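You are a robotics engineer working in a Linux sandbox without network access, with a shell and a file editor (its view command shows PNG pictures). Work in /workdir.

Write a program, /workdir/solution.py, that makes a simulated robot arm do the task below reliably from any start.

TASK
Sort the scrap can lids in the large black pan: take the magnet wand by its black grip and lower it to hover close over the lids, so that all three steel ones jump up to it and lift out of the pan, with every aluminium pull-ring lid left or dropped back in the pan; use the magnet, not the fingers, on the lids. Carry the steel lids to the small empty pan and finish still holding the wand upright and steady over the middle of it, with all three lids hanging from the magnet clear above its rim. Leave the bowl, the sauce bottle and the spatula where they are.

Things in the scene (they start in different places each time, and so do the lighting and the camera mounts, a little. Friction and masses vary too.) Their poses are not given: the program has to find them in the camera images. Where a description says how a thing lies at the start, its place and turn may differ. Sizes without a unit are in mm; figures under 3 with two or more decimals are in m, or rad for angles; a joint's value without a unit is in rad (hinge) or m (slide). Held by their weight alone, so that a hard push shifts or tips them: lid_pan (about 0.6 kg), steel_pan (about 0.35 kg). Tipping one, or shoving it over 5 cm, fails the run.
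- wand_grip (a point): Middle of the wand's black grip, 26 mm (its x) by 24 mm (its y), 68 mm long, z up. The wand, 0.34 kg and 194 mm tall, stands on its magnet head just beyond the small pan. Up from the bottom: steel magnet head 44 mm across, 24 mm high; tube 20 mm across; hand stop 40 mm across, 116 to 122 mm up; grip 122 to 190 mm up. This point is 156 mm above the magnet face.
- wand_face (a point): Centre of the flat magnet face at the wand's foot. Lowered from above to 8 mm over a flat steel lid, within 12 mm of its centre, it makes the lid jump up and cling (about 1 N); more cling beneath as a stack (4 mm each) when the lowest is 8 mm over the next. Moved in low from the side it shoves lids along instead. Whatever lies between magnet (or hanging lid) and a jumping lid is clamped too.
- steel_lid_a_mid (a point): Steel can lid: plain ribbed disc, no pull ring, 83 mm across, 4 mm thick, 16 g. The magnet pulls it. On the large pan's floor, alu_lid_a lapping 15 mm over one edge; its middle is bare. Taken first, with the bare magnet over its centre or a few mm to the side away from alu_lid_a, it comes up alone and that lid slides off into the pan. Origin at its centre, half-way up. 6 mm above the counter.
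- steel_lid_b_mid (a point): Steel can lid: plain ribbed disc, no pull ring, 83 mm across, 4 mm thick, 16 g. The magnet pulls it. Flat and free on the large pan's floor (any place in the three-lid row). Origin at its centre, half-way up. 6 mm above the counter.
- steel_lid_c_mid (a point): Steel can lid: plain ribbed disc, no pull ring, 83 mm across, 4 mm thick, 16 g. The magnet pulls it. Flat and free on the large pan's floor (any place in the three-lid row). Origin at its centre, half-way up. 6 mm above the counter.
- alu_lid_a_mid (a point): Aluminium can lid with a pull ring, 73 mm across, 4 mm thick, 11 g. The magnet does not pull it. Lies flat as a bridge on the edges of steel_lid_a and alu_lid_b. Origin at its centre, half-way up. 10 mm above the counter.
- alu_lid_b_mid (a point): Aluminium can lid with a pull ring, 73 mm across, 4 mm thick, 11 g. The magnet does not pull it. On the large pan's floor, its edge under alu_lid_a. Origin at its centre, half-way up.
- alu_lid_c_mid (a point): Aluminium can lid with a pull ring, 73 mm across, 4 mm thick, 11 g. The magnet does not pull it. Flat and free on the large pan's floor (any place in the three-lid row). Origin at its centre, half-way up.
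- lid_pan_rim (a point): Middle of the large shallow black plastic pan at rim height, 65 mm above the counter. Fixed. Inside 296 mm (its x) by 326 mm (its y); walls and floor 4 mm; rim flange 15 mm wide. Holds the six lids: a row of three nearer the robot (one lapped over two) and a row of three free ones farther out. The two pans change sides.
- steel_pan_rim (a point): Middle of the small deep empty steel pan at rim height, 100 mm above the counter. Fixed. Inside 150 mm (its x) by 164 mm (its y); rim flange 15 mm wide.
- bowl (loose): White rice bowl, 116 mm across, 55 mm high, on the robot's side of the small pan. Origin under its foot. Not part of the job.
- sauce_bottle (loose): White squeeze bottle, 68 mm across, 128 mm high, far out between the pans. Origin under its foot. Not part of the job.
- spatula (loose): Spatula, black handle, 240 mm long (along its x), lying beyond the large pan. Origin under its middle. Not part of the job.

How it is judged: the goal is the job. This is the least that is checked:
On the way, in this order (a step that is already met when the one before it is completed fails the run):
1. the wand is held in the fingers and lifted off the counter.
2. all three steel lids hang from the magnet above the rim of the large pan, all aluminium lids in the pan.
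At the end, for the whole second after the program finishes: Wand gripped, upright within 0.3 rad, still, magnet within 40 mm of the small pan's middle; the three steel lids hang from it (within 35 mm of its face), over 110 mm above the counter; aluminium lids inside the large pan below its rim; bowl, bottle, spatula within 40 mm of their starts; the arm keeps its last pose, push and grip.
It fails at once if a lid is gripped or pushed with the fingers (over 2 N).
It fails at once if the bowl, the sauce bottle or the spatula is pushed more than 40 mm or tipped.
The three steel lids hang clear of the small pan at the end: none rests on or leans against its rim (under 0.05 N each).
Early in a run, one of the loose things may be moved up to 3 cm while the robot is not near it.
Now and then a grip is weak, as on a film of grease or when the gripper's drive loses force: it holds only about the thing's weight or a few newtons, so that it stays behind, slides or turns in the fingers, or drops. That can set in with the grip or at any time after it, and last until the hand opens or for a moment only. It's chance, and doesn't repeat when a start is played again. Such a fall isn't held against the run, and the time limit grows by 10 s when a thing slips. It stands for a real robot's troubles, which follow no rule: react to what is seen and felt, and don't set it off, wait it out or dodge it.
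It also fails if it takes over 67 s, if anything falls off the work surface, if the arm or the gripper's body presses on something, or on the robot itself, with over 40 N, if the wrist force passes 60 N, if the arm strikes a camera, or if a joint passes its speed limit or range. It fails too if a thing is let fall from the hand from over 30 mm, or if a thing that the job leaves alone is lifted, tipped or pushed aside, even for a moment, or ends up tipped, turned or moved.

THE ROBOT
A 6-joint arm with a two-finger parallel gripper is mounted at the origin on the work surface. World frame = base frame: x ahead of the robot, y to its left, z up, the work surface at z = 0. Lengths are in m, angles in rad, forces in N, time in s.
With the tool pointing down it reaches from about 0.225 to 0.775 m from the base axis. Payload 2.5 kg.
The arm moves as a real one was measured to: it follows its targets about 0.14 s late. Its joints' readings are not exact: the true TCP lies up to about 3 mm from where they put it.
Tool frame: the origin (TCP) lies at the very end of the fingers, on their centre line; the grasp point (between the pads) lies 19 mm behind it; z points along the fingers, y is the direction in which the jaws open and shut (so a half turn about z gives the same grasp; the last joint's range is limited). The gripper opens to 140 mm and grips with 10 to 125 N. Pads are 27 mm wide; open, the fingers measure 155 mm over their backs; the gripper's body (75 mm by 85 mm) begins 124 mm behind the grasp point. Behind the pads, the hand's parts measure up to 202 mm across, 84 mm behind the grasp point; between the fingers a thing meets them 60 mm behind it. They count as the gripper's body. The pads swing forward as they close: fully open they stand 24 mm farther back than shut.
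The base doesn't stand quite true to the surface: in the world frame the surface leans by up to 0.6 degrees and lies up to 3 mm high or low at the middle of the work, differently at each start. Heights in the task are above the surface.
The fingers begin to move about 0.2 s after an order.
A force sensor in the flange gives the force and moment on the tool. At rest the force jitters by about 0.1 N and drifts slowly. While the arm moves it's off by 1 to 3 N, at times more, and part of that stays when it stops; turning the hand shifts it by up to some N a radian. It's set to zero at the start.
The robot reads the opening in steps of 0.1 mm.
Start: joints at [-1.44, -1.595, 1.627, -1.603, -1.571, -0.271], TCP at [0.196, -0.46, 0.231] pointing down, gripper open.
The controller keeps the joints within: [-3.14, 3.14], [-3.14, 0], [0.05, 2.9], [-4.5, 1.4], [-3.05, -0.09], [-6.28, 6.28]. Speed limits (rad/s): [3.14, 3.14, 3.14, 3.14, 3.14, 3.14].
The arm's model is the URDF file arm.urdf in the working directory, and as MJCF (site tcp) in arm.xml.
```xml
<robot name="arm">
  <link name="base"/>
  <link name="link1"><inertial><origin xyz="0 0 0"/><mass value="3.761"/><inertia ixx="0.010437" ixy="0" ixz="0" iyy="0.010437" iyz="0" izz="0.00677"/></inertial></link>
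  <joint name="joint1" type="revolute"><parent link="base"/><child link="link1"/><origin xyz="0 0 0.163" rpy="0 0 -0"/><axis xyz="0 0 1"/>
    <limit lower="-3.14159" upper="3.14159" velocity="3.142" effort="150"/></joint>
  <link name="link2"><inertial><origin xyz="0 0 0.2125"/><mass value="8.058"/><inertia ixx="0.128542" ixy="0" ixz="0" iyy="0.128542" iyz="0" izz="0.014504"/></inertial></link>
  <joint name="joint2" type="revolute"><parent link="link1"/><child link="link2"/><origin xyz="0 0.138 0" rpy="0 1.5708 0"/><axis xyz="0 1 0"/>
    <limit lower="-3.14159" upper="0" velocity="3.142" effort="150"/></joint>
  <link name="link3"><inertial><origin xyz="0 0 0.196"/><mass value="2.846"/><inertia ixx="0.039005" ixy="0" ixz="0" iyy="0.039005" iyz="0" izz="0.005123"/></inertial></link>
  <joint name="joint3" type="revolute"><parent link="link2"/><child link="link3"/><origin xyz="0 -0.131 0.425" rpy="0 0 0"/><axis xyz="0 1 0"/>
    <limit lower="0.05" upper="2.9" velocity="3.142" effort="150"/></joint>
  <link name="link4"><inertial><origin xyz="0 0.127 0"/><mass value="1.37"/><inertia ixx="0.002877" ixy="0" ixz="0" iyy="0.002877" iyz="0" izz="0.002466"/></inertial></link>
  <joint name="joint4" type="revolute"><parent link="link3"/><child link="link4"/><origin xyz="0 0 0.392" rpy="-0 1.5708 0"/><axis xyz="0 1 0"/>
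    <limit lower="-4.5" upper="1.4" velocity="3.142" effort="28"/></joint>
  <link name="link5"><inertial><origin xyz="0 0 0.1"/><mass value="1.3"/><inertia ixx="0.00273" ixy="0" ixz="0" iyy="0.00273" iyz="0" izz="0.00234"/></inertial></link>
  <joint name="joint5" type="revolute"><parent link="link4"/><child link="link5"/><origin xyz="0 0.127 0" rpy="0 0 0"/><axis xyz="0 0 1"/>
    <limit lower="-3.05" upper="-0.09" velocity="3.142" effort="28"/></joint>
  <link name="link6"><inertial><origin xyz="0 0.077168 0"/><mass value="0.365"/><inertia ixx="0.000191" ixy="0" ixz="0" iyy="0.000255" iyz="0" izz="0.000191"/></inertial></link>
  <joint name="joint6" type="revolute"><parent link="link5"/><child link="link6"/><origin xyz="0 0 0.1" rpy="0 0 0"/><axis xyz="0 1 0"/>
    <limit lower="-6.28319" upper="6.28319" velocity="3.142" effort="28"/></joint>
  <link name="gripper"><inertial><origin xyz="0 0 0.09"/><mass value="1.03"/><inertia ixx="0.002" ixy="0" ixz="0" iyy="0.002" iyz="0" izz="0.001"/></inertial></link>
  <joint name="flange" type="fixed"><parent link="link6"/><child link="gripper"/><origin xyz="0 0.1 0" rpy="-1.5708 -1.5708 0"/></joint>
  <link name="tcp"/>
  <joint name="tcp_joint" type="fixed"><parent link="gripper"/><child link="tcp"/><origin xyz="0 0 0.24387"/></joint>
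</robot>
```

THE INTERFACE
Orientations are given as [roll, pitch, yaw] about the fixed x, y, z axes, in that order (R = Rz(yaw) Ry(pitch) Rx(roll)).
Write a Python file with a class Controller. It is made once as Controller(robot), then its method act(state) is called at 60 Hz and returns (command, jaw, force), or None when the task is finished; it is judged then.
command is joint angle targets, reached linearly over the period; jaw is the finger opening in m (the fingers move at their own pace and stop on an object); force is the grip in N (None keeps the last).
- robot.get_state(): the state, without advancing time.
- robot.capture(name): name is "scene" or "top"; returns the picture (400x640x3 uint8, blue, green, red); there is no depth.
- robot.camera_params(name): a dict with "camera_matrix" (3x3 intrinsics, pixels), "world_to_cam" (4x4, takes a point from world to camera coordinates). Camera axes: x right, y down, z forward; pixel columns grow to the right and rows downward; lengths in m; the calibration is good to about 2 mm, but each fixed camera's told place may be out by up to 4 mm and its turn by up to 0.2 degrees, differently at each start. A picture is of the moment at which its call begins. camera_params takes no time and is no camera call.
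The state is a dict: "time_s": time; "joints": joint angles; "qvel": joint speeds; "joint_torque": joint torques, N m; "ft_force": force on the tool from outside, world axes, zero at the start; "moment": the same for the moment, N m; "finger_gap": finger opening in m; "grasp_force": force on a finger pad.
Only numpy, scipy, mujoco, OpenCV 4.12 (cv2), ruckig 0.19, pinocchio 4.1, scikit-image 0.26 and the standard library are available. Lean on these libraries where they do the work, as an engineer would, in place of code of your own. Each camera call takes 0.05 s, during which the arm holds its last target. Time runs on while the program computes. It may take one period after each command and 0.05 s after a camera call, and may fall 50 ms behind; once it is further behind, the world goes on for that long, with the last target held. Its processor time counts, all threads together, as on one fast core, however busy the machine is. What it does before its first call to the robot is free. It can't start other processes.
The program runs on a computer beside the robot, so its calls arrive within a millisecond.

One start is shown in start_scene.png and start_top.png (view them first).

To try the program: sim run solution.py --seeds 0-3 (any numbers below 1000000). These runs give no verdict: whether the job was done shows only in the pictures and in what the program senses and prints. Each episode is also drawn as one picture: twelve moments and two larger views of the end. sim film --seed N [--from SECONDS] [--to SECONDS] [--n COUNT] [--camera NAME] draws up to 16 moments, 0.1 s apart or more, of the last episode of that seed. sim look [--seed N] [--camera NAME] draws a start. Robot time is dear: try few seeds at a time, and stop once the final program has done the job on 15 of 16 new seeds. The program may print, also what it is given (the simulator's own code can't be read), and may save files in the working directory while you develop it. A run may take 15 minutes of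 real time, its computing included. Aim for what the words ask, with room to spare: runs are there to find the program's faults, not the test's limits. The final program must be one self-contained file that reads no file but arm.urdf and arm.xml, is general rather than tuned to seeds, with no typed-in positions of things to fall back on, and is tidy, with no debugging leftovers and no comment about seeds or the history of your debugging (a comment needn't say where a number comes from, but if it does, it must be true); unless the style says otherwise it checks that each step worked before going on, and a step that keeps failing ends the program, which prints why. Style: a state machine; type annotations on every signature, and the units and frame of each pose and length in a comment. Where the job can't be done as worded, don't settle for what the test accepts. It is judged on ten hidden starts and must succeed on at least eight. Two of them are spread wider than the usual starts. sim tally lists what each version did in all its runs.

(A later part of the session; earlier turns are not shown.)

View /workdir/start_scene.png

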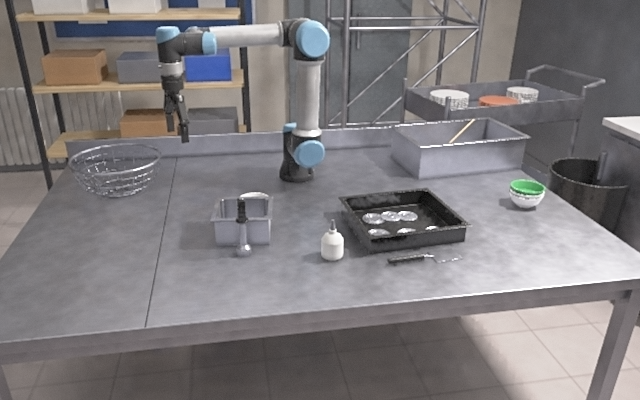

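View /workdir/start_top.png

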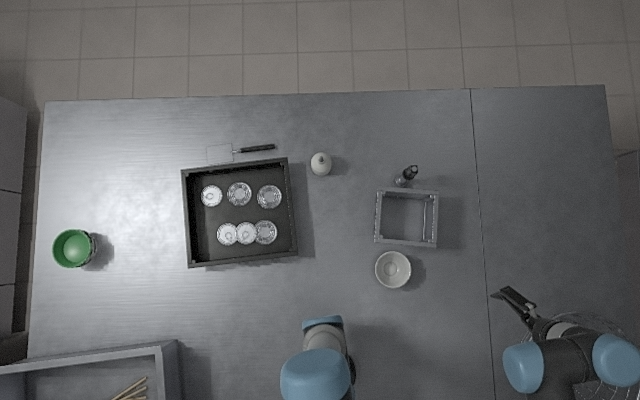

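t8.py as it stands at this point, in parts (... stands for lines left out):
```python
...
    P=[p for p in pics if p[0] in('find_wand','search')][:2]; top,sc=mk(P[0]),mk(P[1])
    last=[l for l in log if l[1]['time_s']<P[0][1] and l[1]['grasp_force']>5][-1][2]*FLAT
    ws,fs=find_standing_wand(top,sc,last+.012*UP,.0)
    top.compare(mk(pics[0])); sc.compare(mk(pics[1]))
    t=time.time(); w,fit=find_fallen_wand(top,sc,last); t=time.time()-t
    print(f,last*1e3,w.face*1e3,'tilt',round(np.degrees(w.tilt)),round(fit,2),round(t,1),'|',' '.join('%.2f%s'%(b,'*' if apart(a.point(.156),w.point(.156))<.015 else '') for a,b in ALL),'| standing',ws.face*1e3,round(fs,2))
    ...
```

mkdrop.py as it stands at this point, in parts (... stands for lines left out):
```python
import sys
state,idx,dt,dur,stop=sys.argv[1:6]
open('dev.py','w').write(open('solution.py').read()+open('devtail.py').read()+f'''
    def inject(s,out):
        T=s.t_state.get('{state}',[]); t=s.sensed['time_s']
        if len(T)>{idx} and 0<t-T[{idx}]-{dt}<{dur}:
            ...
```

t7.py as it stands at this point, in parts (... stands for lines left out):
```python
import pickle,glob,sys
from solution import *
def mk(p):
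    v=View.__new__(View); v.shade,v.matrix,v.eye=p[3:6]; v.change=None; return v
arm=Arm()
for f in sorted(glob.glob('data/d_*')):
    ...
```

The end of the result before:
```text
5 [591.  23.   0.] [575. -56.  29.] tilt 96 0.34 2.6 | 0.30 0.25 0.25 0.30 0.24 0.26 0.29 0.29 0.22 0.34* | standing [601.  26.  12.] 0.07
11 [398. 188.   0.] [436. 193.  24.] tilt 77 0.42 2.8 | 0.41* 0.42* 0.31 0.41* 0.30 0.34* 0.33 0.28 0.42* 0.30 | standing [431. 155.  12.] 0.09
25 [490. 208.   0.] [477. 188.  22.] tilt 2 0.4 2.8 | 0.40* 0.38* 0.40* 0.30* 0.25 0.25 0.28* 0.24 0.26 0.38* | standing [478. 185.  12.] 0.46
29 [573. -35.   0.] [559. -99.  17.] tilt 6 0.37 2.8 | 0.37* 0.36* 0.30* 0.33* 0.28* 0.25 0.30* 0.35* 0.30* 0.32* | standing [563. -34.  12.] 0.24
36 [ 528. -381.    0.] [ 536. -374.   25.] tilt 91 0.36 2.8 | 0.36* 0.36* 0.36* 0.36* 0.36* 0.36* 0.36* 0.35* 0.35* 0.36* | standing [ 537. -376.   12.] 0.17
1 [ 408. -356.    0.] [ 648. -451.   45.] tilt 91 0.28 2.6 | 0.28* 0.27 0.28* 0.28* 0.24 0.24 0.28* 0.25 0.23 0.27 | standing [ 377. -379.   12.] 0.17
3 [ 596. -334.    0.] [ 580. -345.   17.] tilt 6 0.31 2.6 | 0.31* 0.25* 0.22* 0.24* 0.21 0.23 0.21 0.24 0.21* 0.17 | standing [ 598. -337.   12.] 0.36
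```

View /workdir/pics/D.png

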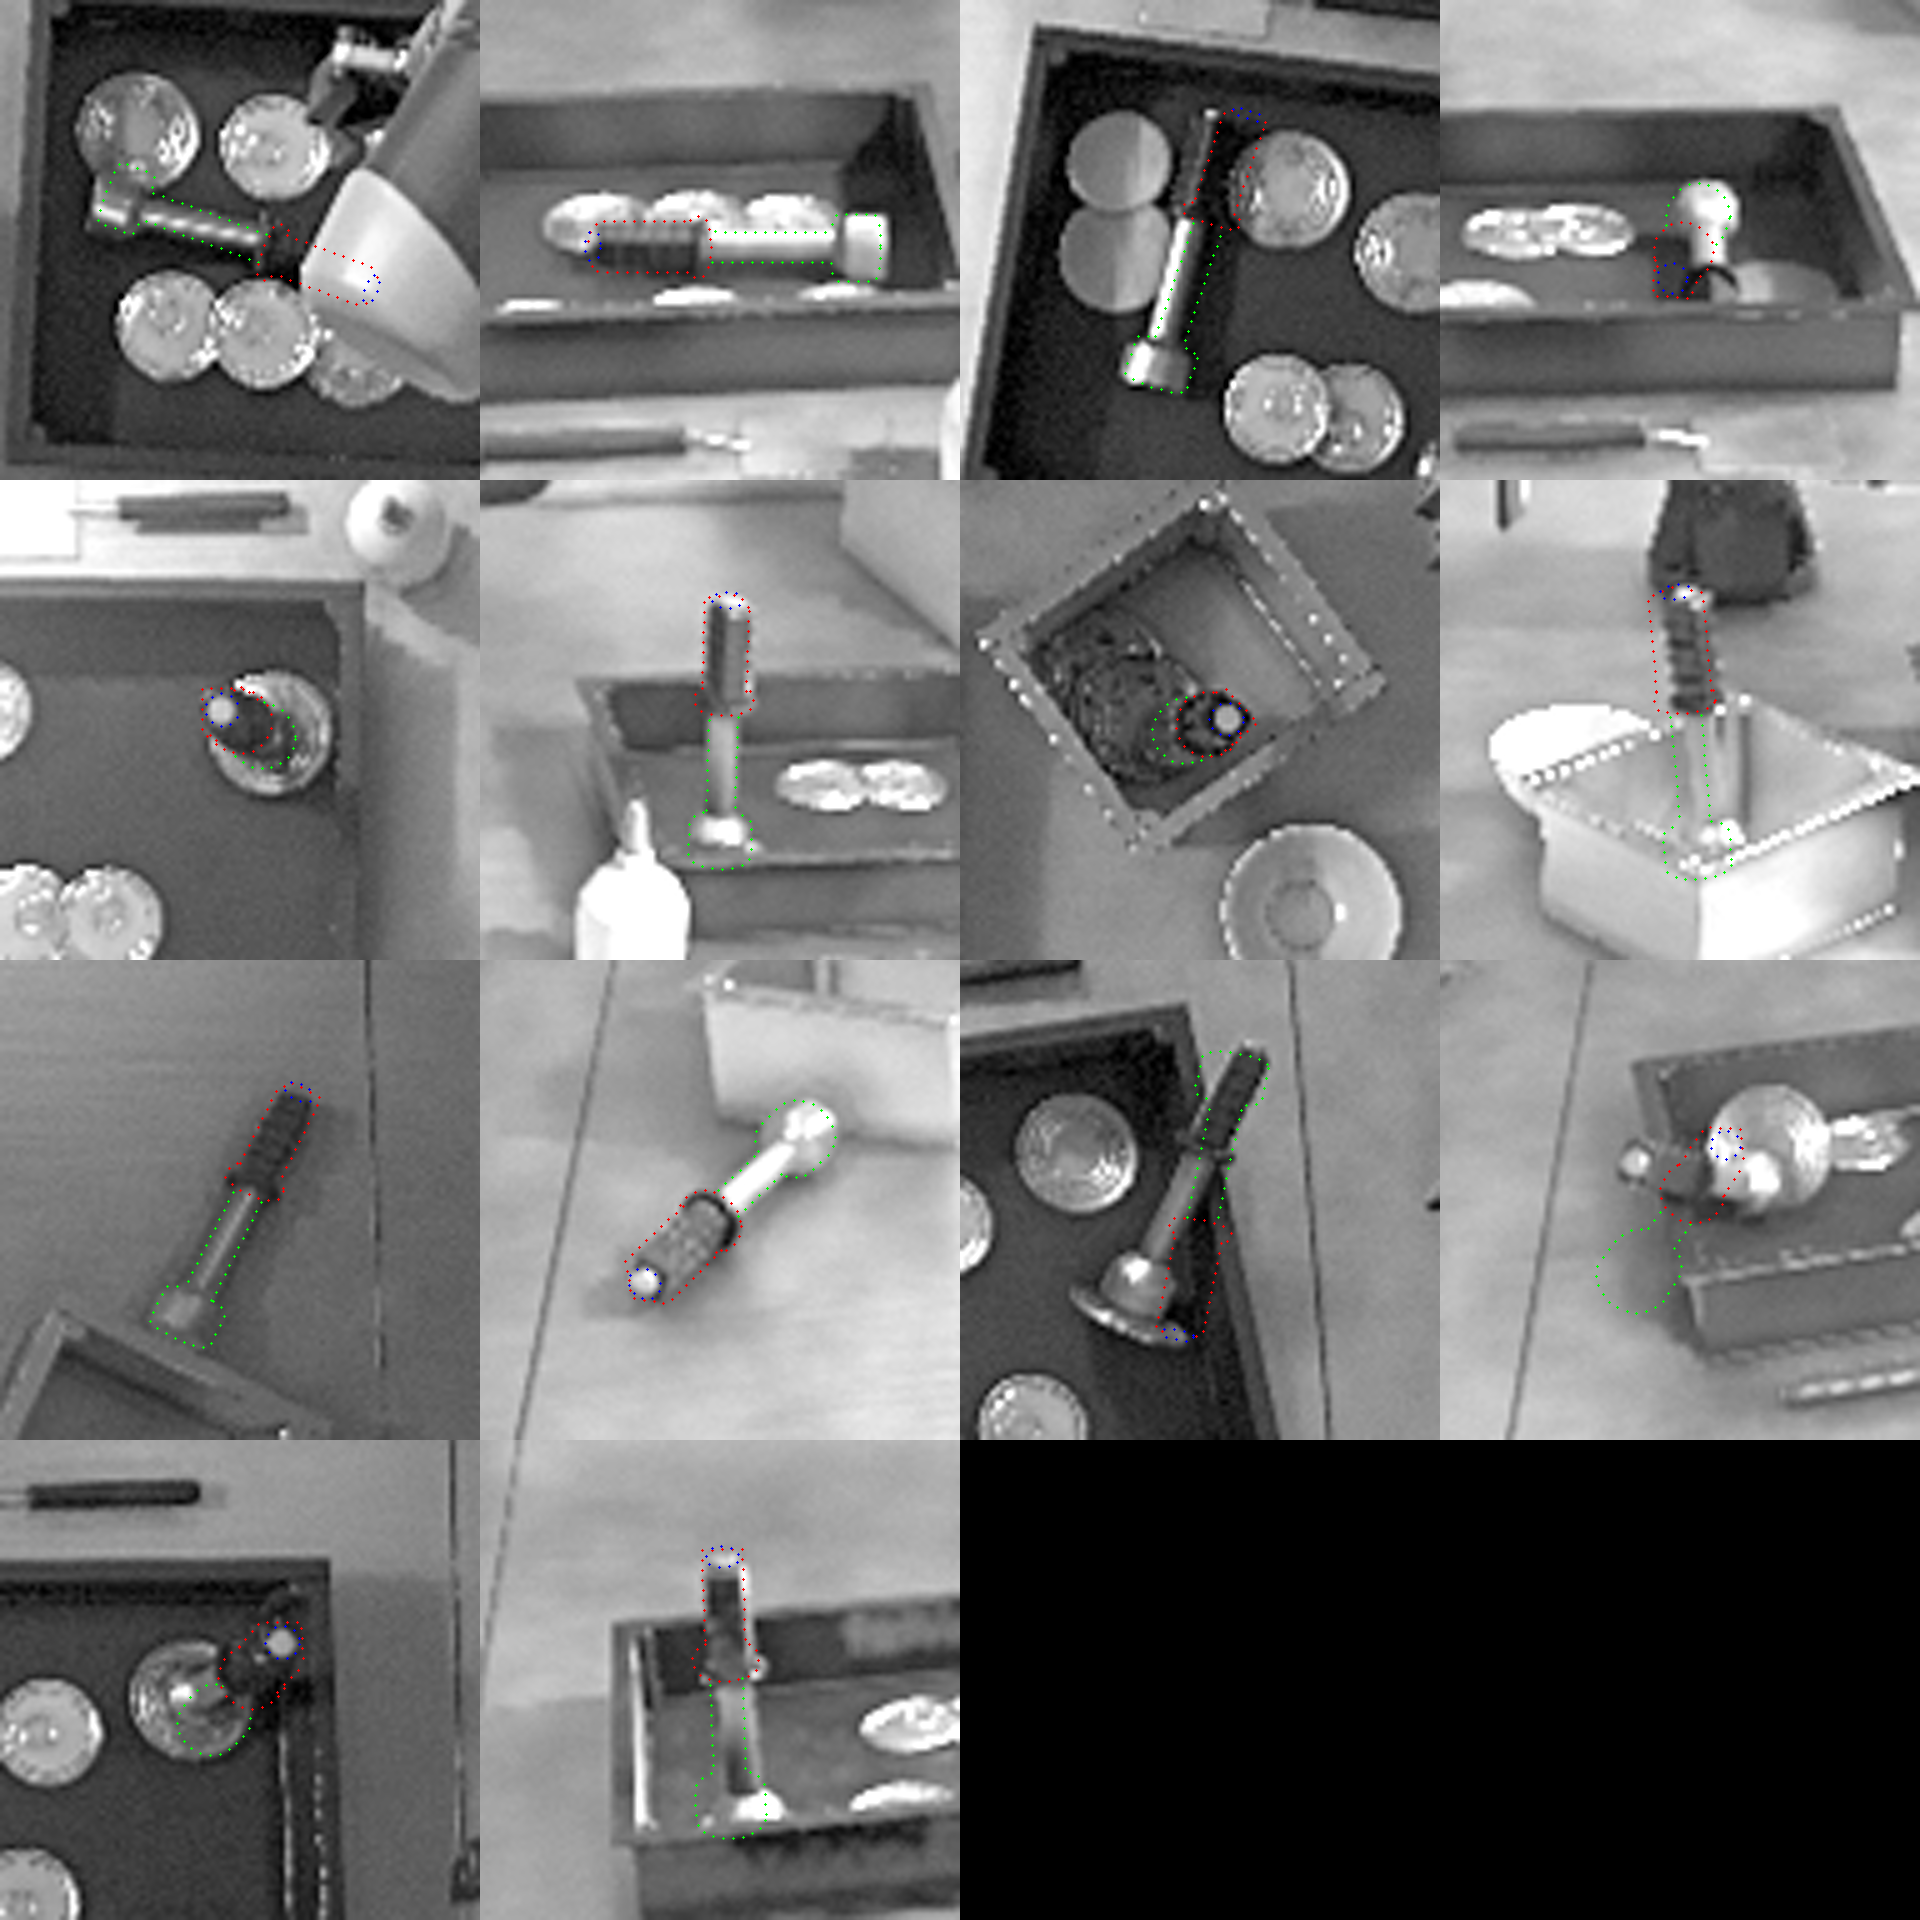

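```bash
cd /workdir; python - <<'E'
s=open('solution.py').read()
s=s.replace('''    def compare(self, earlier: View) -> None:
        """Mark the pixels that differ from an earlier view by the same camera."""
''','''    def compare(self, earlier: View, black_points: Array) -> None:
        """Mark the pixels that differ from an earlier view by the same camera.

        Shadows on black plastic are wiped out: nothing stays darker than the world points (m)
        in `black_points` typically are.
        """
''').replace('''(0, 0), 0.7)

    def displace''','''(0, 0), 0.7)
        self.shade = np.maximum(self.shade, np.float32(np.median(self.sample(black_points))))

    def sample(self, points: Array) -> Array:
        """Log brightness at world points (m)."""
        pixels = self.project(points)
        return ndimage.map_coordinates(self.shade, [pixels[..., 1], pixels[..., 0]], order=1)

    def displace''')
s=s.replace('''    pixels = scene.project(axis + across)
    shade = ndimage.map_coordinates(scene.shade, [pixels[..., 1], pixels[..., 0]], order=1).mean(0)
''','''    shade = scene.sample(axis + across).mean(axis=0)
''')
s=s.replace('''    edges = (contrast @ weight + np.abs(contrast) @ either) / (np.abs(weight).sum() + either.sum())
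''','''    edges = contrast @ weight + np.maximum(1.3 * contrast, -0.6 * contrast) @ either
    edges /= np.abs(weight).sum() + either.sum()
''')
s=s.replace('''    nearby = np.concatenate([grid(0.004, 0.004) + k * 0.005 * UP for k in (-1, 0, 1, 2)])
''','''    rises = np.arange(-0.005, 0.031, 0.005)  # lids on the magnet prop it up, m
''').replace('''            guesses.append((fits.max() + match_wand(scene, wand, nearby, coarse=True).max(), wand))
''','''            nearby = np.concatenate([grid(0.004, 0.004) + rise * unit(top.eye - found)
                                     for rise in rises])
            from_side = match_wand(scene, wand, nearby, coarse=True)
            guesses.append((fits.max() + from_side.max(), wand.moved(nearby[np.argmax(from_side)])))
''').replace("np.clip(lowest, 0.0, 0.025)","np.clip(lowest, 0.0, 0.035)")
open('solution.py','w').write(s)
s=open('t8.py').read()
s=s.replace("top.compare(mk(pics[0])); sc.compare(mk(pics[1]))","L=find_pan(mk(pics[0]),LARGE_RIM_Z,LARGE_INSIDE,True); top.compare(mk(pics[0]),L.floor_points()); sc.compare(mk(pics[1]),L.floor_points())")
open('t8.py','w').write(s)
E
python t8.py 5 11 25 29 36 1 3
```

View /workdir/pics/D.png

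```text
5 [591.  23.   0.] [561. -47.  24.] tilt 90 0.3 3.0 | 0.30* 0.24 0.24 0.26 0.24 0.24 0.30* 0.24 0.21 0.20 | standing [601.  25.  12.] 0.08
11 [398. 188.   0.] [433. 199.  25.] tilt 73 0.35 3.1 | 0.35* 0.31 0.28 0.31 0.28 0.25* 0.26 0.25 0.28 0.31 | standing [431. 159.  12.] 0.09
25 [490. 208.   0.] [477. 184.  21.] tilt 1 0.32 2.9 | 0.32* 0.30* 0.30* 0.17 0.32* 0.31* 0.17 0.17 0.25* 0.17 | standing [478. 185.  12.] 0.45
29 [573. -35.   0.] [560. -86.  16.] tilt 9 0.33 2.7 | 0.33* 0.33* 0.28* 0.24* 0.28* 0.27* 0.29* 0.27* 0.30* 0.29* | standing [563. -34.  12.] 0.24
36 [ 528. -381.    0.] [ 537. -373.   25.] tilt 91 0.31 2.9 | 0.30* 0.30* 0.30* 0.31* 0.31* 0.31* 0.31* 0.18 0.18 0.19 | standing [ 537. -376.   12.] 0.18
1 [ 408. -356.    0.] [ 484. -375.   30.] tilt 62 0.29 2.9 | 0.28* 0.26* 0.22 0.29* 0.22 0.29* 0.24 0.22 0.29* 0.21 | standing [ 379. -377.   12.] 0.17
3 [ 596. -334.    0.] [ 579. -343.   17.] tilt 6 0.28 2.8 | 0.28* 0.23* 0.23* 0.19* 0.18 0.24* 0.15 0.20 0.19 0.24* | standing [ 598. -337.   12.] 0.35
```

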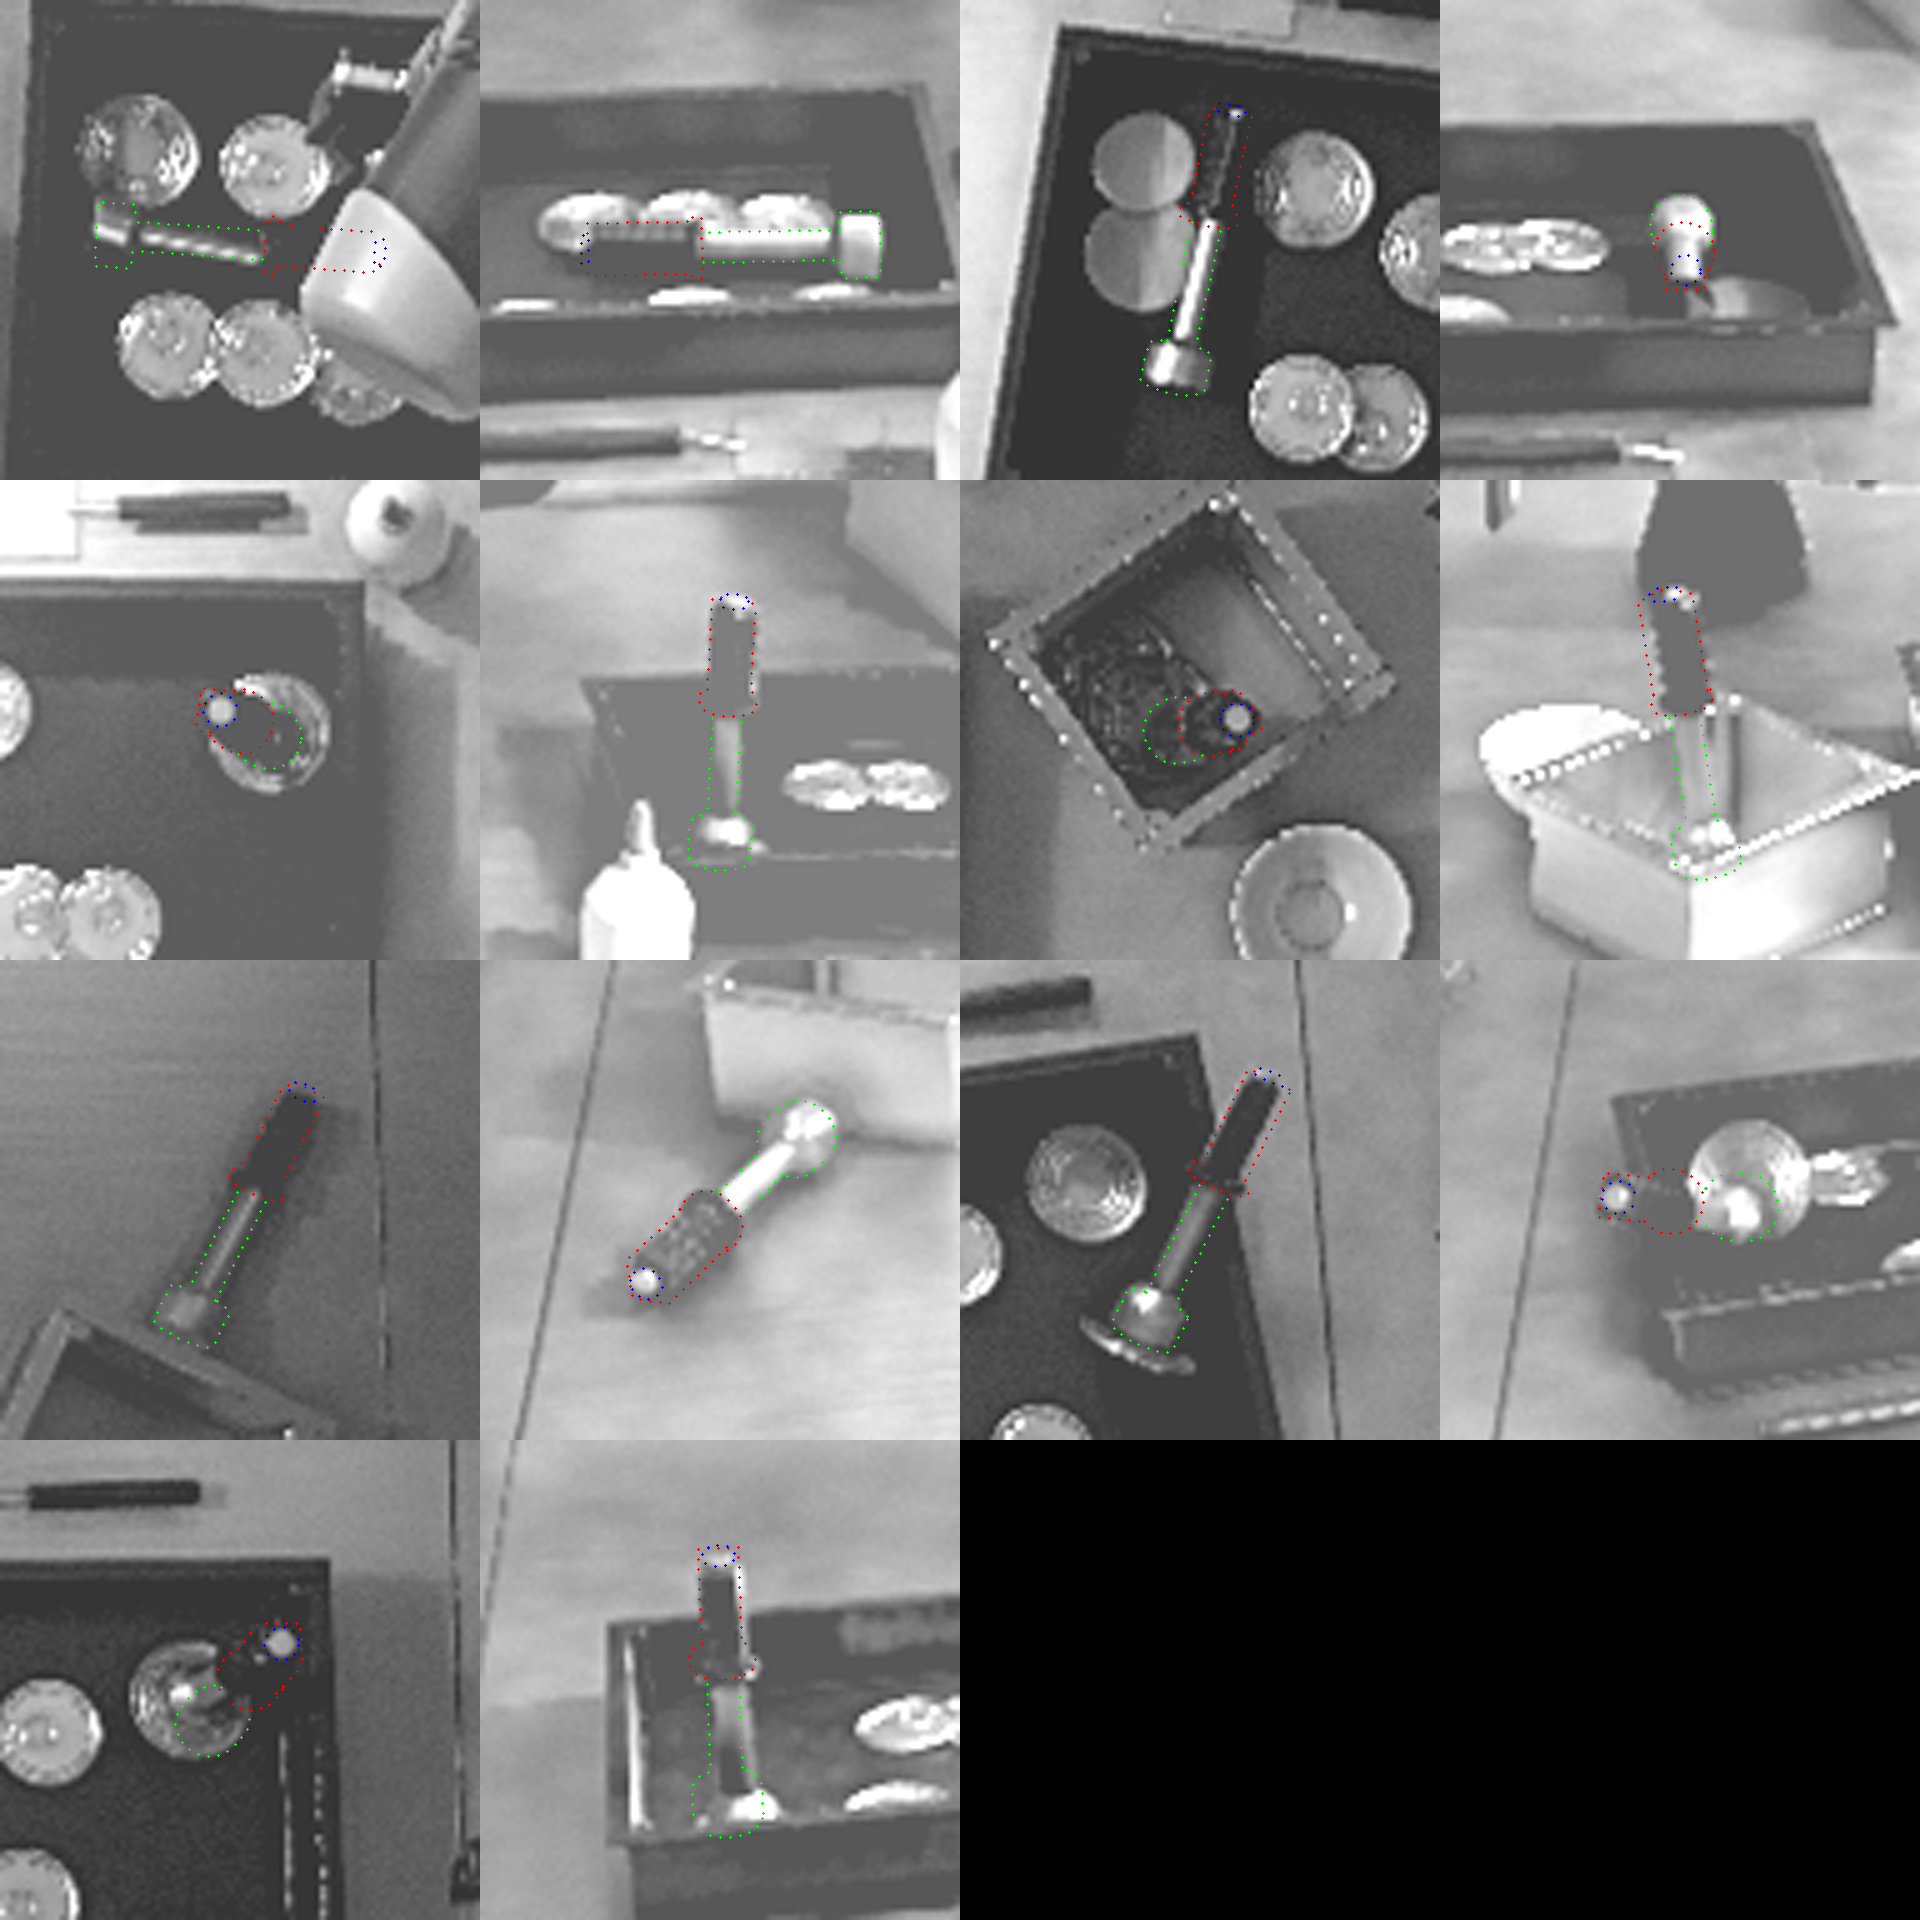

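```bash
cd /workdir; python - <<'E'
s=open('solution.py').read()
s=s.replace('''    axis = held.point(0.116 - 0.008) - drops[:, None] * UP  # the stop hides 8 mm of the tube
''','''    front = held.point(0.116) + 0.02 * unit((scene.eye - held.face) * FLAT)  # stop's lower rim
    axis = front - drops[:, None] * UP
''')
a=s.index('# ----------------------------------------------------------------------------- state machine')
s=s[:a]+'''# ----------------------------------------------------------------------------- state machine

class State(Enum):
    SURVEY = auto()
    GRASP = auto()
    PICK = auto()
    INSPECT = auto()
    DELIVER = auto()
    SET_DOWN = auto()
    FIND_WAND = auto()
    SEARCH = auto()
    STAND_UP = auto()
    DONE = auto()


class Grip(Enum):
    NONE = auto()
    FIRM = auto()  # any weakening is a fault
    DOUBTFUL = auto()  # only losing the wand is a fault


Motion = Generator[None, None, None]  # yields once per control period
Step = Generator[None, None, State]  # the same, and returns the next state


class Controller:
    """The state machine. Things are placed in the world as the top camera sees it."""

    def __init__(self, robot: Robot) -> None:
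        self.robot = robot
        self.arm = Arm()
        self.sensed: dict[str, Any] = {}
        self.lift_force: deque[float] = deque(maxlen=5)  # latest readings along world z, N
        self.pad_force: deque[float] = deque(maxlen=5)  # latest readings, N
        self.jaw = JAW_OPEN  # m
        self.force = GRIP_FORCE  # N
        self.grip = Grip.NONE
        self.tries: Counter[str] = Counter()

        self.start_pose: Array  # hand pose from which both cameras see the whole counter
        self.first_views: tuple[View, View]  # top and scene
        self.large: Pan
        self.small: Pan
        self.wand: Wand  # as last seen standing or lying
        self.last_held = np.zeros(3)  # on the counter under where the wand last was, world, m
        self.lids: list[Lid] = []  # lids lying in the large pan
        self.lids_current = True  # no lid has been disturbed since they were last seen
        self.free_spots: list[Array] = []  # where the wand can be stood, world, m

        self.gap = HOVER_GAP  # m
        self.scene_offset = np.zeros(3)  # scene camera's world minus top camera's, m
        self.held_offset = np.zeros(3)  # held wand in the scene view minus by kinematics, m
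        self.face_to_tcp = HOLD * UP  # TCP minus held magnet face, world, m
        self.machine = self.run()

    def act(self, state: dict[str, Any]) -> tuple[Array, float, float] | None:
        self.sensed = state
        self.lift_force.append(state["ft_force"][2])
        self.pad_force.append(state["grasp_force"])
        try:
            next(self.machine)
        except StopIteration:
            return None
        return self.arm.joints, self.jaw, self.force

    def run(self) -> Motion:
        steps: dict[State, Callable[[], Step]] = {
            State.SURVEY: self.survey, State.GRASP: self.grasp, State.PICK: self.pick,
            State.INSPECT: self.inspect, State.DELIVER: self.deliver,
            State.SET_DOWN: self.set_down, State.FIND_WAND: self.find_wand,
            State.SEARCH: self.search, State.STAND_UP: self.stand_up}
        self.arm.start(self.sensed["joints"])
        self.start_pose = self.arm.pose
        state = State.SURVEY
        try:
            while state is not State.DONE:
                try:
                    state = yield from steps[state]()
                except GripFault as fault:
                    self.retry("holding the wand", str(fault))
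                    state = State.SET_DOWN
            self.report("done: only aluminium is left in the large pan; holding over the small one")
        except Failure as failure:
            self.report(f"stopped in {state.name}: {failure}")

    def report(self, text: str) -> None:
        print(f"{self.robot.get_state()['time_s']:5.1f} s  {text}")

    def retry(self, step: str, reason: str) -> None:
        """Count a failed try at a step, and give up when there have been too many."""
        self.tries[step] += 1
        if self.tries[step] >= MAX_TRIES:
            raise Failure(f"{step} failed {MAX_TRIES} times, last because {reason}")
        self.report(f"{step}: {reason}")

    # What is known and sensed.

    @property
    def face(self) -> Array:
        """Commanded place of the held magnet's face, world, m."""
        return self.arm.pose[:3] - self.face_to_tcp

    @property
    def steel(self) -> list[Lid]:
        return [lid for lid in self.lids if lid.steel]

    @property
    def stack(self) -> float:
        """Thickness (m) of the lids on the magnet."""
        return (LIDS_OF_A_KIND - len(self.steel)) * LID_THICKNESS

    def lid_on_top(self, lid: Lid) -> Lid | None:
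        """The aluminium lid that laps a steel one, if any."""
        return next((other for other in self.lids if not other.steel and
                     apart(other.centre, lid.centre) < STEEL_RADIUS + ALU_RADIUS - 0.004), None)

    def floor_under(self, point: Array) -> float:
        """Height (m) of the pan floor or the counter under a world point (m)."""
        return PAN_FLOOR * (max(self.large.margin(point), self.small.margin(point)) > 0)

    def beside_large(self, point: Array) -> bool:
        """Whether a world point (m) is by the large pan, away from bottle, bowl and spatula."""
        return bool(-0.15 < self.large.margin(point) < -0.06
                    and point[0] < self.large.centre[0] + 0.1
                    and apart(point, self.small.centre) > apart(self.large.centre, self.small.centre))

    def eye(self, camera: str) -> Array:
        """A camera's place, world, m."""
        return np.linalg.inv(self.robot.camera_params(camera)["world_to_cam"])[:3, 3]

    def look(self, camera: str) -> View:
        view = View([self.robot.capture(camera) for _ in range(2)],
                    self.robot.camera_params(camera))
        if camera == "scene":
            view.displace(self.scene_offset)
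        return view

    def see_pans(self, top: View) -> bool:
        large = find_pan(top, LARGE_RIM_Z, LARGE_INSIDE, black=True)
        small = large and find_pan(top, SMALL_RIM_Z, SMALL_INSIDE, black=False, other=large)
        if large and small:
            self.large, self.small = large, small
        return small is not None

    def held_wand(self) -> Wand:
        """The wand as the measured joint angles place it in the hand."""
        tcp, axes = self.arm.forward(self.sensed["joints"])
        return Wand(tcp + HOLD * axes[:, 2], axes * [1.0, -1.0, -1.0])

    def feel_grip(self) -> None:
        if self.grip is Grip.NONE:
            return
        if self.sensed["finger_gap"] < GRIP_WIDTHS[0]:
            raise GripFault("it has left the fingers")
        self.last_held = self.arm.forward(self.sensed["joints"])[0] * FLAT
        if self.grip is Grip.FIRM and np.median(self.pad_force) < 0.8 * GRIP_FORCE:
            raise GripFault("the grip has gone weak")

    def see_grip(self) -> None:
        slide = measure_slide(self.look("scene"), self.held_wand().moved(self.held_offset))
        if slide > MAX_SLIDE:
            self.face_to_tcp = self.face_to_tcp + slide * UP
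            raise GripFault(f"it has slid {slide * 1000:.0f} mm in the fingers")

    def clear_place(self, points: Array, places: Sequence[Array], height: float) -> Array | None:
        """First of `places` over which the arm hides none of `points` from the top camera.

        All are in the world frame (m); `height` is that of the TCP.
        """
        eye = self.eye("top")
        for place in places:
            if 0.3 < np.linalg.norm(place[:2]) < 0.74:
                joints = self.arm.inverse(np.array([*place[:2], height, self.arm.pose[3], 0.0]))
                if joints is not None and not self.arm.hides(joints, eye, points):
                    return place * FLAT
        return None

    # Motions.

    def wait(self, seconds: float) -> Motion:
        for _ in range(round(seconds / PERIOD)):
            self.arm.advance()
            yield
            self.feel_grip()

    def move(self, tcp: Array, speed: tuple[float, float], blend: float = 0.0,
             angles: Sequence[float] | None = None) -> Motion:
        """Move the TCP to a world point (m), turning to `angles` (yaw, pitch; rad) if given.

        It returns `blend` m short of the point, so that the next move rounds the corner.
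        """
        self.arm.aim(np.append(tcp, self.arm.pose[3:] if angles is None else angles), speed)
        arrived = False
        while not arrived:
            arrived = self.arm.advance() or np.linalg.norm(self.arm.pose[:3] - tcp) < blend
            yield
            self.feel_grip()

    def descend(self, height: float, speed: tuple[float, float],
                limit: float) -> Generator[None, None, bool]:
        """Lower the TCP to `height` (world z, m); True if stopped by `limit` N more from below."""
        before = np.median(self.lift_force)
        goal = self.arm.pose[:3] * FLAT + height * UP
        for _ in chain(self.move(goal, speed), self.wait(SETTLE)):
            yield
            if np.median(self.lift_force) - before > limit:
                self.arm.halt(self.arm.forward(self.sensed["joints"])[0][2] + 0.001)
                yield from self.wait(SETTLE)
                return True
        return False

    def carry(self, place: Array) -> Motion:
        """Take the magnet to above a world point (m), no higher than what is in the way needs."""
        start = self.face
        inside = [self.large.margin(point) > STEEL_RADIUS for point in (start, place)]
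        if all(inside):
            height = IN_PAN_Z
        elif all(within or self.beside_large(point) for within, point in zip(inside, (start, place))):
            height = OVER_LARGE_Z
        else:
            height = CARRY_Z
        if start[2] < height - 0.005:
            rise = start * FLAT + min(height, OVER_SMALL_Z) * UP
            yield from self.move(rise + self.face_to_tcp, GENTLE, blend=0.008)
            if height > OVER_SMALL_Z:  # drawing in a little keeps a far wand within reach
                rise = (start - 0.02 * unit(start)) * FLAT + height * UP
                yield from self.move(rise + self.face_to_tcp, CARRY, blend=0.012)
        yield from self.move(place * FLAT + height * UP + self.face_to_tcp, CARRY, blend=0.01)
        if inside[1]:
            height = IN_PAN_Z
        yield from self.move(place * FLAT + height * UP + self.face_to_tcp, CARRY)
        yield from self.wait(SETTLE)

    def shut(self, force: float) -> Motion:
        """Close the jaws with `force` N, slowly enough not to knock the wand over."""
        self.force = force
        for jaw in np.linspace(self.jaw, GRIP_WIDTHS[0], 30):
            self.jaw = jaw
            yield
        self.jaw = 0.0
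        yield from self.wait(0.55)

    def let_go(self) -> Motion:
        """Open the jaws and lift the hand clear of a standing wand."""
        self.grip, self.jaw = Grip.NONE, JAW_OPEN
        yield from self.wait(0.45)
        tcp = self.arm.pose[:3]
        yield from self.move(tcp * FLAT + max(tcp[2], HAND_CLEAR_Z) * UP, FREE, blend=0.01)

    def move_over_wand(self) -> Motion:
        """Put the open hand over the standing wand, its pads parallel to the grip's sides.

        Of the quarter turns it takes the one in which the scene camera sees between the jaws.
        """
        sight = self.eye("scene") - self.wand.face
        yaw = np.arctan2(self.wand.axes[1, 0], self.wand.axes[0, 0])
        yaw += np.pi / 2 * round((np.arctan2(sight[1], sight[0]) - yaw) / (np.pi / 2))
        self.wand = Wand(self.wand.face, rotation(yaw))
        yield from self.move(self.wand.point(WAND_HEIGHT + 0.03), FREE, angles=(yaw, 0.0))

    # States of the job.

    def survey(self) -> Step:
        """Find both pans, the lids and the wand, and go to the wand."""
        yield
        self.first_views = top, scene = self.look("top"), self.look("scene")
        if not self.see_pans(top):
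            self.retry("surveying", "a pan was not found")
            return State.SURVEY
        self.lids = find_lids(top, self.large)
        if len(self.lids) < 2 * LIDS_OF_A_KIND:
            self.retry("surveying", f"only {len(self.lids)} lids were found")
            return State.SURVEY
        self.wand, fit = find_standing_wand(top, scene, self.small.centre * FLAT, 0.18)
        if fit < STANDING_FIT:
            self.retry("surveying", "the wand was not found")
            return State.SURVEY
        across = grid(0.02, 0.0005, scene.side(self.wand.face), UP)
        self.scene_offset = best_offset(scene, self.wand, across)
        self.last_held = self.wand.face
        self.free_spots = [self.small.centre]

        yield from self.move_over_wand()
        yield from self.wait(SETTLE)
        if np.linalg.norm(best_offset(self.look("scene"), self.wand, 2 * across)) > 0.004:
            self.report("the wand has been moved")
            return State.FIND_WAND
        return State.GRASP

    def grasp(self) -> Step:
        """Take the standing wand from above and try its weight."""
        yield from self.move_over_wand()
        wand = self.wand
        self.last_held = wand.face * FLAT
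        self.free_spots.append(wand.face)
        if (yield from self.descend(wand.point(HOLD)[2], GENTLE, BUMP_FORCE)):
            self.retry("grasping", "the fingers met something")
            return State.SEARCH

        # Shutting centres the wand between the pads, which reveals the top camera's error.
        across = wand.axes[:, 1]
        before = best_offset(self.look("scene"), wand, grid(0.006, 0.0005, across, UP),
                             BELOW_FINGERS)
        yield from self.shut(GRIP_FORCE)
        if not GRIP_WIDTHS[0] < self.sensed["finger_gap"] < GRIP_WIDTHS[1]:
            self.retry("grasping", f"the jaws shut to {self.sensed['finger_gap'] * 1000:.0f} mm")
            return State.FIND_WAND
        scene = self.look("scene")
        shifts = before + np.arange(-0.012, 0.012, 0.00025)[:, None] * across
        seen = wand.moved(best_offset(scene, wand, shifts, BELOW_FINGERS))
        self.face_to_tcp = self.arm.pose[:3] - (seen.face - before)
        self.held_offset = seen.face - measure_slide(scene, seen) * UP - self.held_wand().face

        self.grip = Grip.FIRM
        yield from self.move(self.arm.pose[:3] + 0.02 * UP, GENTLE)
        yield from self.wait(SETTLE)
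        self.see_grip()
        return State.PICK if self.lids_current and self.steel else State.INSPECT

    def pick(self) -> Step:
        """Hover over one steel lid, a lapped one first, and lift it clear of the others."""
        lid = min(self.steel, key=lambda lid: (self.lid_on_top(lid) is None,
                                               apart(lid.centre, self.face)))
        lapping = self.lid_on_top(lid)
        aim = lid.centre + (LAP_OFFSET * unit(lid.centre - lapping.centre) if lapping else 0.0)
        self.free_spots.append(aim)
        yield from self.carry(aim)
        self.see_grip()
        self.lids_current = False
        touch = LID_TOP + self.stack + self.face_to_tcp[2]  # TCP height at which they would meet
        if (yield from self.descend(touch + 0.018, GENTLE, BUMP_FORCE)):
            raise GripFault("it met something well above the lid")
        if (yield from self.descend(touch + self.gap, CREEP, TOUCH_FORCE)):
            self.gap = self.arm.pose[2] - touch + HOVER_GAP - 0.001
            self.report("the magnet touched down; hovering higher from now on")
        yield from self.wait(0.2)
        self.lids = [other for other in self.lids if other is not lid]
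        yield from self.move(aim * FLAT + IN_PAN_Z * UP + self.face_to_tcp, GENTLE, blend=0.003)
        return State.PICK if self.steel and not lapping else State.INSPECT

    def inspect(self) -> Step:
        """Move out of the top camera's way and count what is left in the large pan."""
        onward = self.large.centre if self.steel else self.small.centre
        places = [self.small.centre,
                  *filter(self.beside_large, self.large.centre + grid(0.35, 0.05))]
        places.sort(key=lambda place: apart(self.face, place) + apart(place, onward))
        place = self.clear_place(self.large.floor_points(), places, OVER_LARGE_Z + HOLD)
        if place is None:
            raise Failure("the arm cannot get out of the top camera's way")
        self.free_spots.append(place)
        yield from self.carry(place)
        self.see_grip()
        expected = len(self.steel)
        self.lids, self.lids_current = find_lids(self.look("top"), self.large), True
        if len(self.steel) > expected:
            self.retry("lifting a lid", "it is still in the pan")
            self.gap -= 0.004
        if self.steel:
            return State.PICK
        if len(self.lids) < LIDS_OF_A_KIND:
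            self.retry("sorting", f"the large pan shows only {len(self.lids)} aluminium lids")
            return State.INSPECT
        return State.DELIVER

    def deliver(self) -> Step:
        """Hold the lids over the middle of the small pan."""
        yield from self.carry(self.small.centre)
        yield from self.wait(SETTLE)
        self.see_grip()
        yield from self.wait(0.1)
        return State.DONE

    # States that get the wand back.

    def set_down(self) -> Step:
        """Stand a badly held wand on the nearest free spot, squeezing as hard as can be."""
        lost = self.sensed["finger_gap"] < GRIP_WIDTHS[0]
        self.grip, self.force = Grip.NONE if lost else Grip.DOUBTFUL, FULL_FORCE
        yield from self.move(self.arm.pose[:3], CARRY)
        if lost:
            return State.SEARCH
        spot = min(self.free_spots, key=lambda spot: apart(spot, self.face))
        if apart(spot, self.face) > 0.015:
            yield from self.carry(spot)
        self.lids_current &= self.large.margin(spot) < 0
        rest = self.floor_under(spot) + self.stack + HOLD  # TCP height had it not slid, m
        if self.arm.pose[2] > rest + 0.08:
            yield from self.move(self.arm.pose[:3] * FLAT + (rest + 0.065) * UP, GENTLE, 0.01)
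        yield from self.descend(rest - 0.004, LOWER, 2 * TOUCH_FORCE)
        return State.FIND_WAND

    def find_wand(self) -> Step:
        """Let go, draw back and look for the wand standing where it was left."""
        yield from self.let_go()
        last = self.last_held
        around = last + grid(0.06, 0.06)
        places = [place for place in last + grid(0.4, 0.05) if 0.25 < place[0] < last[0] + 0.01]
        places.sort(key=lambda place: apart(place, last))
        place = self.clear_place(np.vstack([around, around + WAND_HEIGHT * UP]), places,
                                 HAND_CLEAR_Z)
        if place is None:
            return State.SEARCH
        yield from self.move(place + HAND_CLEAR_Z * UP, FREE, angles=(self.arm.pose[3], 0.0))
        yield from self.wait(SETTLE)
        foot = last + (self.floor_under(last) + self.stack) * UP
        self.wand, fit = find_standing_wand(self.look("top"), self.look("scene"), foot, 0.03)
        return State.GRASP if fit > STANDING_FIT else State.SEARCH

    def search(self) -> Step:
        """From the start pose, look for a fallen wand among what has changed since the start."""
        yield from self.let_go()
        yield from self.move(self.start_pose[:3] * FLAT + HAND_CLEAR_Z * UP, FREE,
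                             angles=self.start_pose[3:])
        yield from self.wait(SETTLE)
        self.lids_current = False
        last = self.last_held
        top, scene = self.look("top"), self.look("scene")
        self.see_pans(top)  # the fall may have shifted one
        self.free_spots = [self.small.centre]
        standing, standing_fit = find_standing_wand(top, scene, last, 0.03)
        if standing_fit > STANDING_FIT and not self.floor_under(standing.face) + self.stack:
            self.wand = standing
            return State.GRASP
        for view, first in zip((top, scene), self.first_views):
            view.compare(first, self.large.floor_points())
        self.wand, fit = find_fallen_wand(top, scene, last)
        if fit < FALLEN_FIT:
            self.retry("finding the wand", "it is not to be seen near where it was lost")
            return State.SEARCH
        self.report(f"the wand is {np.degrees(self.wand.tilt):.0f} degrees from upright")
        if self.wand.tilt > 0.15:
            return State.STAND_UP
        foot = self.wand.point(HOLD) - HOLD * UP
        foot[2] = max(foot[2], self.floor_under(foot))
        self.wand, _ = find_standing_wand(top, scene, foot, 0.0)
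        return State.GRASP

    def stand_up(self) -> Step:
        """Take a lying or leaning wand by its grip and stand it in the small pan."""
        wand, reach = self.wand, 0.158  # from the face to where the pads take it, m
        grip, tilt = wand.point(reach), wand.tilt
        floor = self.floor_under(grip)
        margins = [[pan.margin(wand.point(height)) for height in (0.0, 0.1, WAND_HEIGHT)]
                   for pan in (self.large, self.small)]
        if tilt > 0.8 and all(min(m) > 0 or max(m) < -FLANGE for m in margins):
            # With no rim to rest on it lies flat, which the cameras cannot always tell.
            sight = self.eye("top") - grip
            grip = grip + sight * (floor + HEAD_RADIUS - grip[2]) / sight[2]
            tilt = max(tilt, np.pi / 2)

        # The hand leans towards the wand's top now, and the other way once that is upright.
        heading = np.arctan2(wand.axes[1, 2], wand.axes[0, 2])
        yaw = (heading + np.pi / 2) % np.pi - np.pi / 2
        sign = np.sign(np.cos(heading - yaw))
        for lean in np.minimum([0.55, 0.3, 0.0], tilt):  # rad
            back = rotation(yaw, sign * lean)[:, 2]
            depth = min(PAD_DEPTH, (grip[2] - floor - 0.016) / back[2])  # tips clear the lids, m
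            tcp = grip - depth * back
            over = tcp * FLAT + HAND_CLEAR_Z * UP
            if self.arm.inverse(np.array([*over, yaw, sign * lean])) is not None:
                break
        else:
            raise Failure("the fallen wand is out of reach")
        self.jaw = 0.056
        yield from self.move(over, FREE, angles=(yaw, sign * lean))
        yield from self.wait(SETTLE)
        self.last_held = grip * FLAT
        if ((yield from self.descend(tcp[2] + 0.02, GENTLE, BUMP_FORCE))
                or (yield from self.descend(tcp[2], LOWER, 2 * TOUCH_FORCE))):
            self.retry("standing the wand up", "the fingers met something")
            return State.SEARCH
        yield from self.shut(FULL_FORCE)
        if not GRIP_WIDTHS[0] < self.sensed["finger_gap"] < 0.037:
            self.retry("standing the wand up", "the jaws missed the grip")
            return State.SEARCH

        self.grip = Grip.DOUBTFUL
        yield from self.move(over, GENTLE, blend=0.02)
        # Lean sideways as seen from the base, which keeps the wrist high and within reach.
        spot = self.small.centre * FLAT
        sideways = np.arctan2(spot[1], spot[0]) + np.pi / 2
        yaw = sideways + np.pi * round((yaw - sideways) / np.pi)
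        pitch = -sign * min(tilt - lean, 1.15)
        high = spot + (reach + CARRY_Z - 0.01) * UP
        yield from self.move(high - depth * UP, CARRY, angles=(yaw, 0.0))
        yield from self.move(high - depth * rotation(yaw, pitch)[:, 2], CARRY, angles=(yaw, pitch))
        rest = self.arm.pose[2] - high[2] + reach + PAN_FLOOR  # TCP height with the face down, m
        if not (yield from self.descend(rest + 0.035, GENTLE, BUMP_FORCE)):
            yield from self.descend(rest - 0.02, LOWER, 2 * TOUCH_FORCE)
        return State.FIND_WAND
'''
s=s.replace("from collections import deque","from collections import Counter, deque").replace("from typing","from itertools import chain\nfrom typing")
s=s.replace("chain = [shoulder","links = [shoulder").replace("chain += [","links += [").replace("chain[:-1], chain[1:]","links[:-1], links[1:]").replace("# m, along the chain","# m, along the links")
s=s.replace("OVER_RIM_Z = 0.120  # hanging lids clear both pans\n","OVER_LARGE_Z = 0.105  # hanging lids clear the large pan\nOVER_SMALL_Z = 0.130  # hanging lids clear the small pan\n")
s=s.replace("JAW_OPEN = 0.066","PAD_DEPTH = 0.019  # from the grasp point to the TCP\nHAND_CLEAR_Z = 0.245  # TCP height that clears a standing wand\nJAW_OPEN = 0.066")
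s=s.replace("GRIP_FORCE = 40.0  # N","GRIP_FORCE, FULL_FORCE = 40.0, 125.0  # N")
s=s.replace("FREE, CARRY, GENTLE, CREEP = (0.5, 1.2), (0.3, 0.7), (0.15, 0.7), (0.02, 0.3)","FREE, CARRY, GENTLE = (0.5, 1.2), (0.3, 0.7), (0.15, 0.7)\nLOWER, CREEP = (0.04, 0.5), (0.02, 0.3)")
s=s.replace("MAX_TRIES = 6\n",'''
STANDING_FIT, FALLEN_FIT = 0.30, 0.18  # least fit at which the wand counts as found
MAX_TRIES = 6


class Failure(Exception):
    """The job cannot go on."""


class GripFault(Exception):
    """The wand is no longer held as it was grasped."""
''')
s=s.replace('''        self.scene_offset = best_offset(scene, self.wand, across)
''','''        self.scene_offset = best_offset(scene, self.wand, across)
''')
open('solution.py','w').write(s)
s=open('devtail.py').read()
s=s.replace("'release','find_wand','right_wand'","'set_down','find_wand','search','stand_up'")
a=s.index("    def see_grip"); b=s.index("    def inject")
s=s[:a]+s[b:]
s=s.replace("_Base=Controller","_Base=Controller\n_ms=measure_slide; _SL=[]\ndef measure_slide(a,b):\n    r=_ms(a,b); _SL.append(round(r*1e3)); return r").replace("getattr(s,'slips',0)","_SL").replace("v.shade,v.matrix","v.shade.copy(),v.matrix")
s=s.replace("sorted((round(t,1),k) for k,v in s.t_state.items() for t in v)","' '.join(f'{k}@{t:.1f}' for t,k in sorted((t,k) for k,v in s.t_state.items() for t in v))")
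open('devtail.py','w').write(s)
E
python t7.py
cat > drop.sh <<'E'
python mkdrop.py $2 $3 $4 ${5:-0.4} 0; sim run dev.py --seeds $1 | grep -v -e printed -e '1 run' | cut -c1-420; cp $(ls -t data/d_* | head -1) drops/$1.pkl
E
bash drop.sh 36 pick 0 1.2; bash drop.sh 5 pick 0 1.9
```

```text
data/d_419_294.pkl | -1/39 -1/39 -2/38 -1/39 0/40
data/d_437_262.pkl | 2/42 2/42 0/40 -1/39 0/40 0/40 1/41 2/42
data/d_462_289.pkl | 0/40 1/41 -1/39 -2/38 -1/39 -2/38 -2/38 -2/38 0/40 -1/39 0/40 -2/38 0/40 0/40
data/d_486_114.pkl | 0/40 -1/39
data/d_491_119.pkl | 1/41 1/41 -1/39
data/d_495_312.pkl | 0/40 0/40 -1/39 -5/35 -1/39 -2/38 1/41 1/41
data/d_497_250.pkl | 3/43 4/44 3/43 1/41 2/42 3/43
data/d_500_260.pkl | 1/41 2/42 1/41 -1/39
data/d_502_320.pkl | 2/42 2/42 0/40 1/41 1/41 2/42 2/42 3/43 | 0/40 0/40 0/40 0/40 0/40
data/d_504_129.pkl | 3/43 3/43 3/43 3/43 3/43 3/43 3/43 4/44 4/44
data/d_512_231.pkl | 0/40 | 1/41 | 1/41 1/41 0/40 0/40 0/40 0/40 0/40
data/d_519_239.pkl | -1/39 -1/39 -1/39 -5/35 -1/39 -1/39
data/d_542_169.pkl | 2/42 3/43
1/41 2/42 -2/38 -1/39 0/40 0/40 -5/35 1/41 1/41 -1/39 1/41 1/41
0/40 0/40 -3/37 -4/36 -2/38 0/40 2/42 -2/38 1/41 0/40 -3/37 -2/38 0/40 -3/37 1/41 -1/39 -3/37 -3/37 -3/37 -1/39 -3/38 -3/37 0/40 0/40 -1/39 -1/39 -5/35 -1/39 -1/39 -2/38 -1/39 -1/39
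seed 36: ran (15.28 s, 4.82 s of it while the program computed)
  peaks (forces smoothed over 0.04 s; joint_speed as a share of its limit): {'wrist_N': 4.29, 'joint_speed': 0.35}
    INJECT 7.3 [ 0.527 -0.384  0.148]
      7.5 s  holding the wand: the grip has gone weak
      8.0 s  holding the wand: it has left the fingers
     14.0 s  the wand is 91 degrees from upright
     14.0 s  stopped in STAND_UP: the fallen wand is out of reach
    d_486_114 survey@0.0 grasp@2.9 pick@6.1 set_down@7.5 set_down@8.0 search@8.2 stand_up@10.1
    slips [1, -1] f2t [  1.2   3.  134. ] gap 0.005 scene [-0.7 10.   1. ]
seed 36 drawn, picture: /workdir/pics/film_32_36.png
seed 5: stopped at 18.62 s: the force at the wrist passed 60 N (18.62 s, 4.71 s of it while the program computed)
  peaks (forces smoothed over 0.04 s; joint_speed as a share of its limit): {'wrist_N': 60.73, 'joint_speed': 0.48}
    INJECT 8.53 [0.587 0.015 0.155]
      8.8 s  holding the wand: the grip has gone weak
      9.2 s  holding the wand: it has left the fingers
     15.2 s  the wand is 97 degrees from upright
seed 5 drawn, picture: /workdir/pics/film_33_5.png
```

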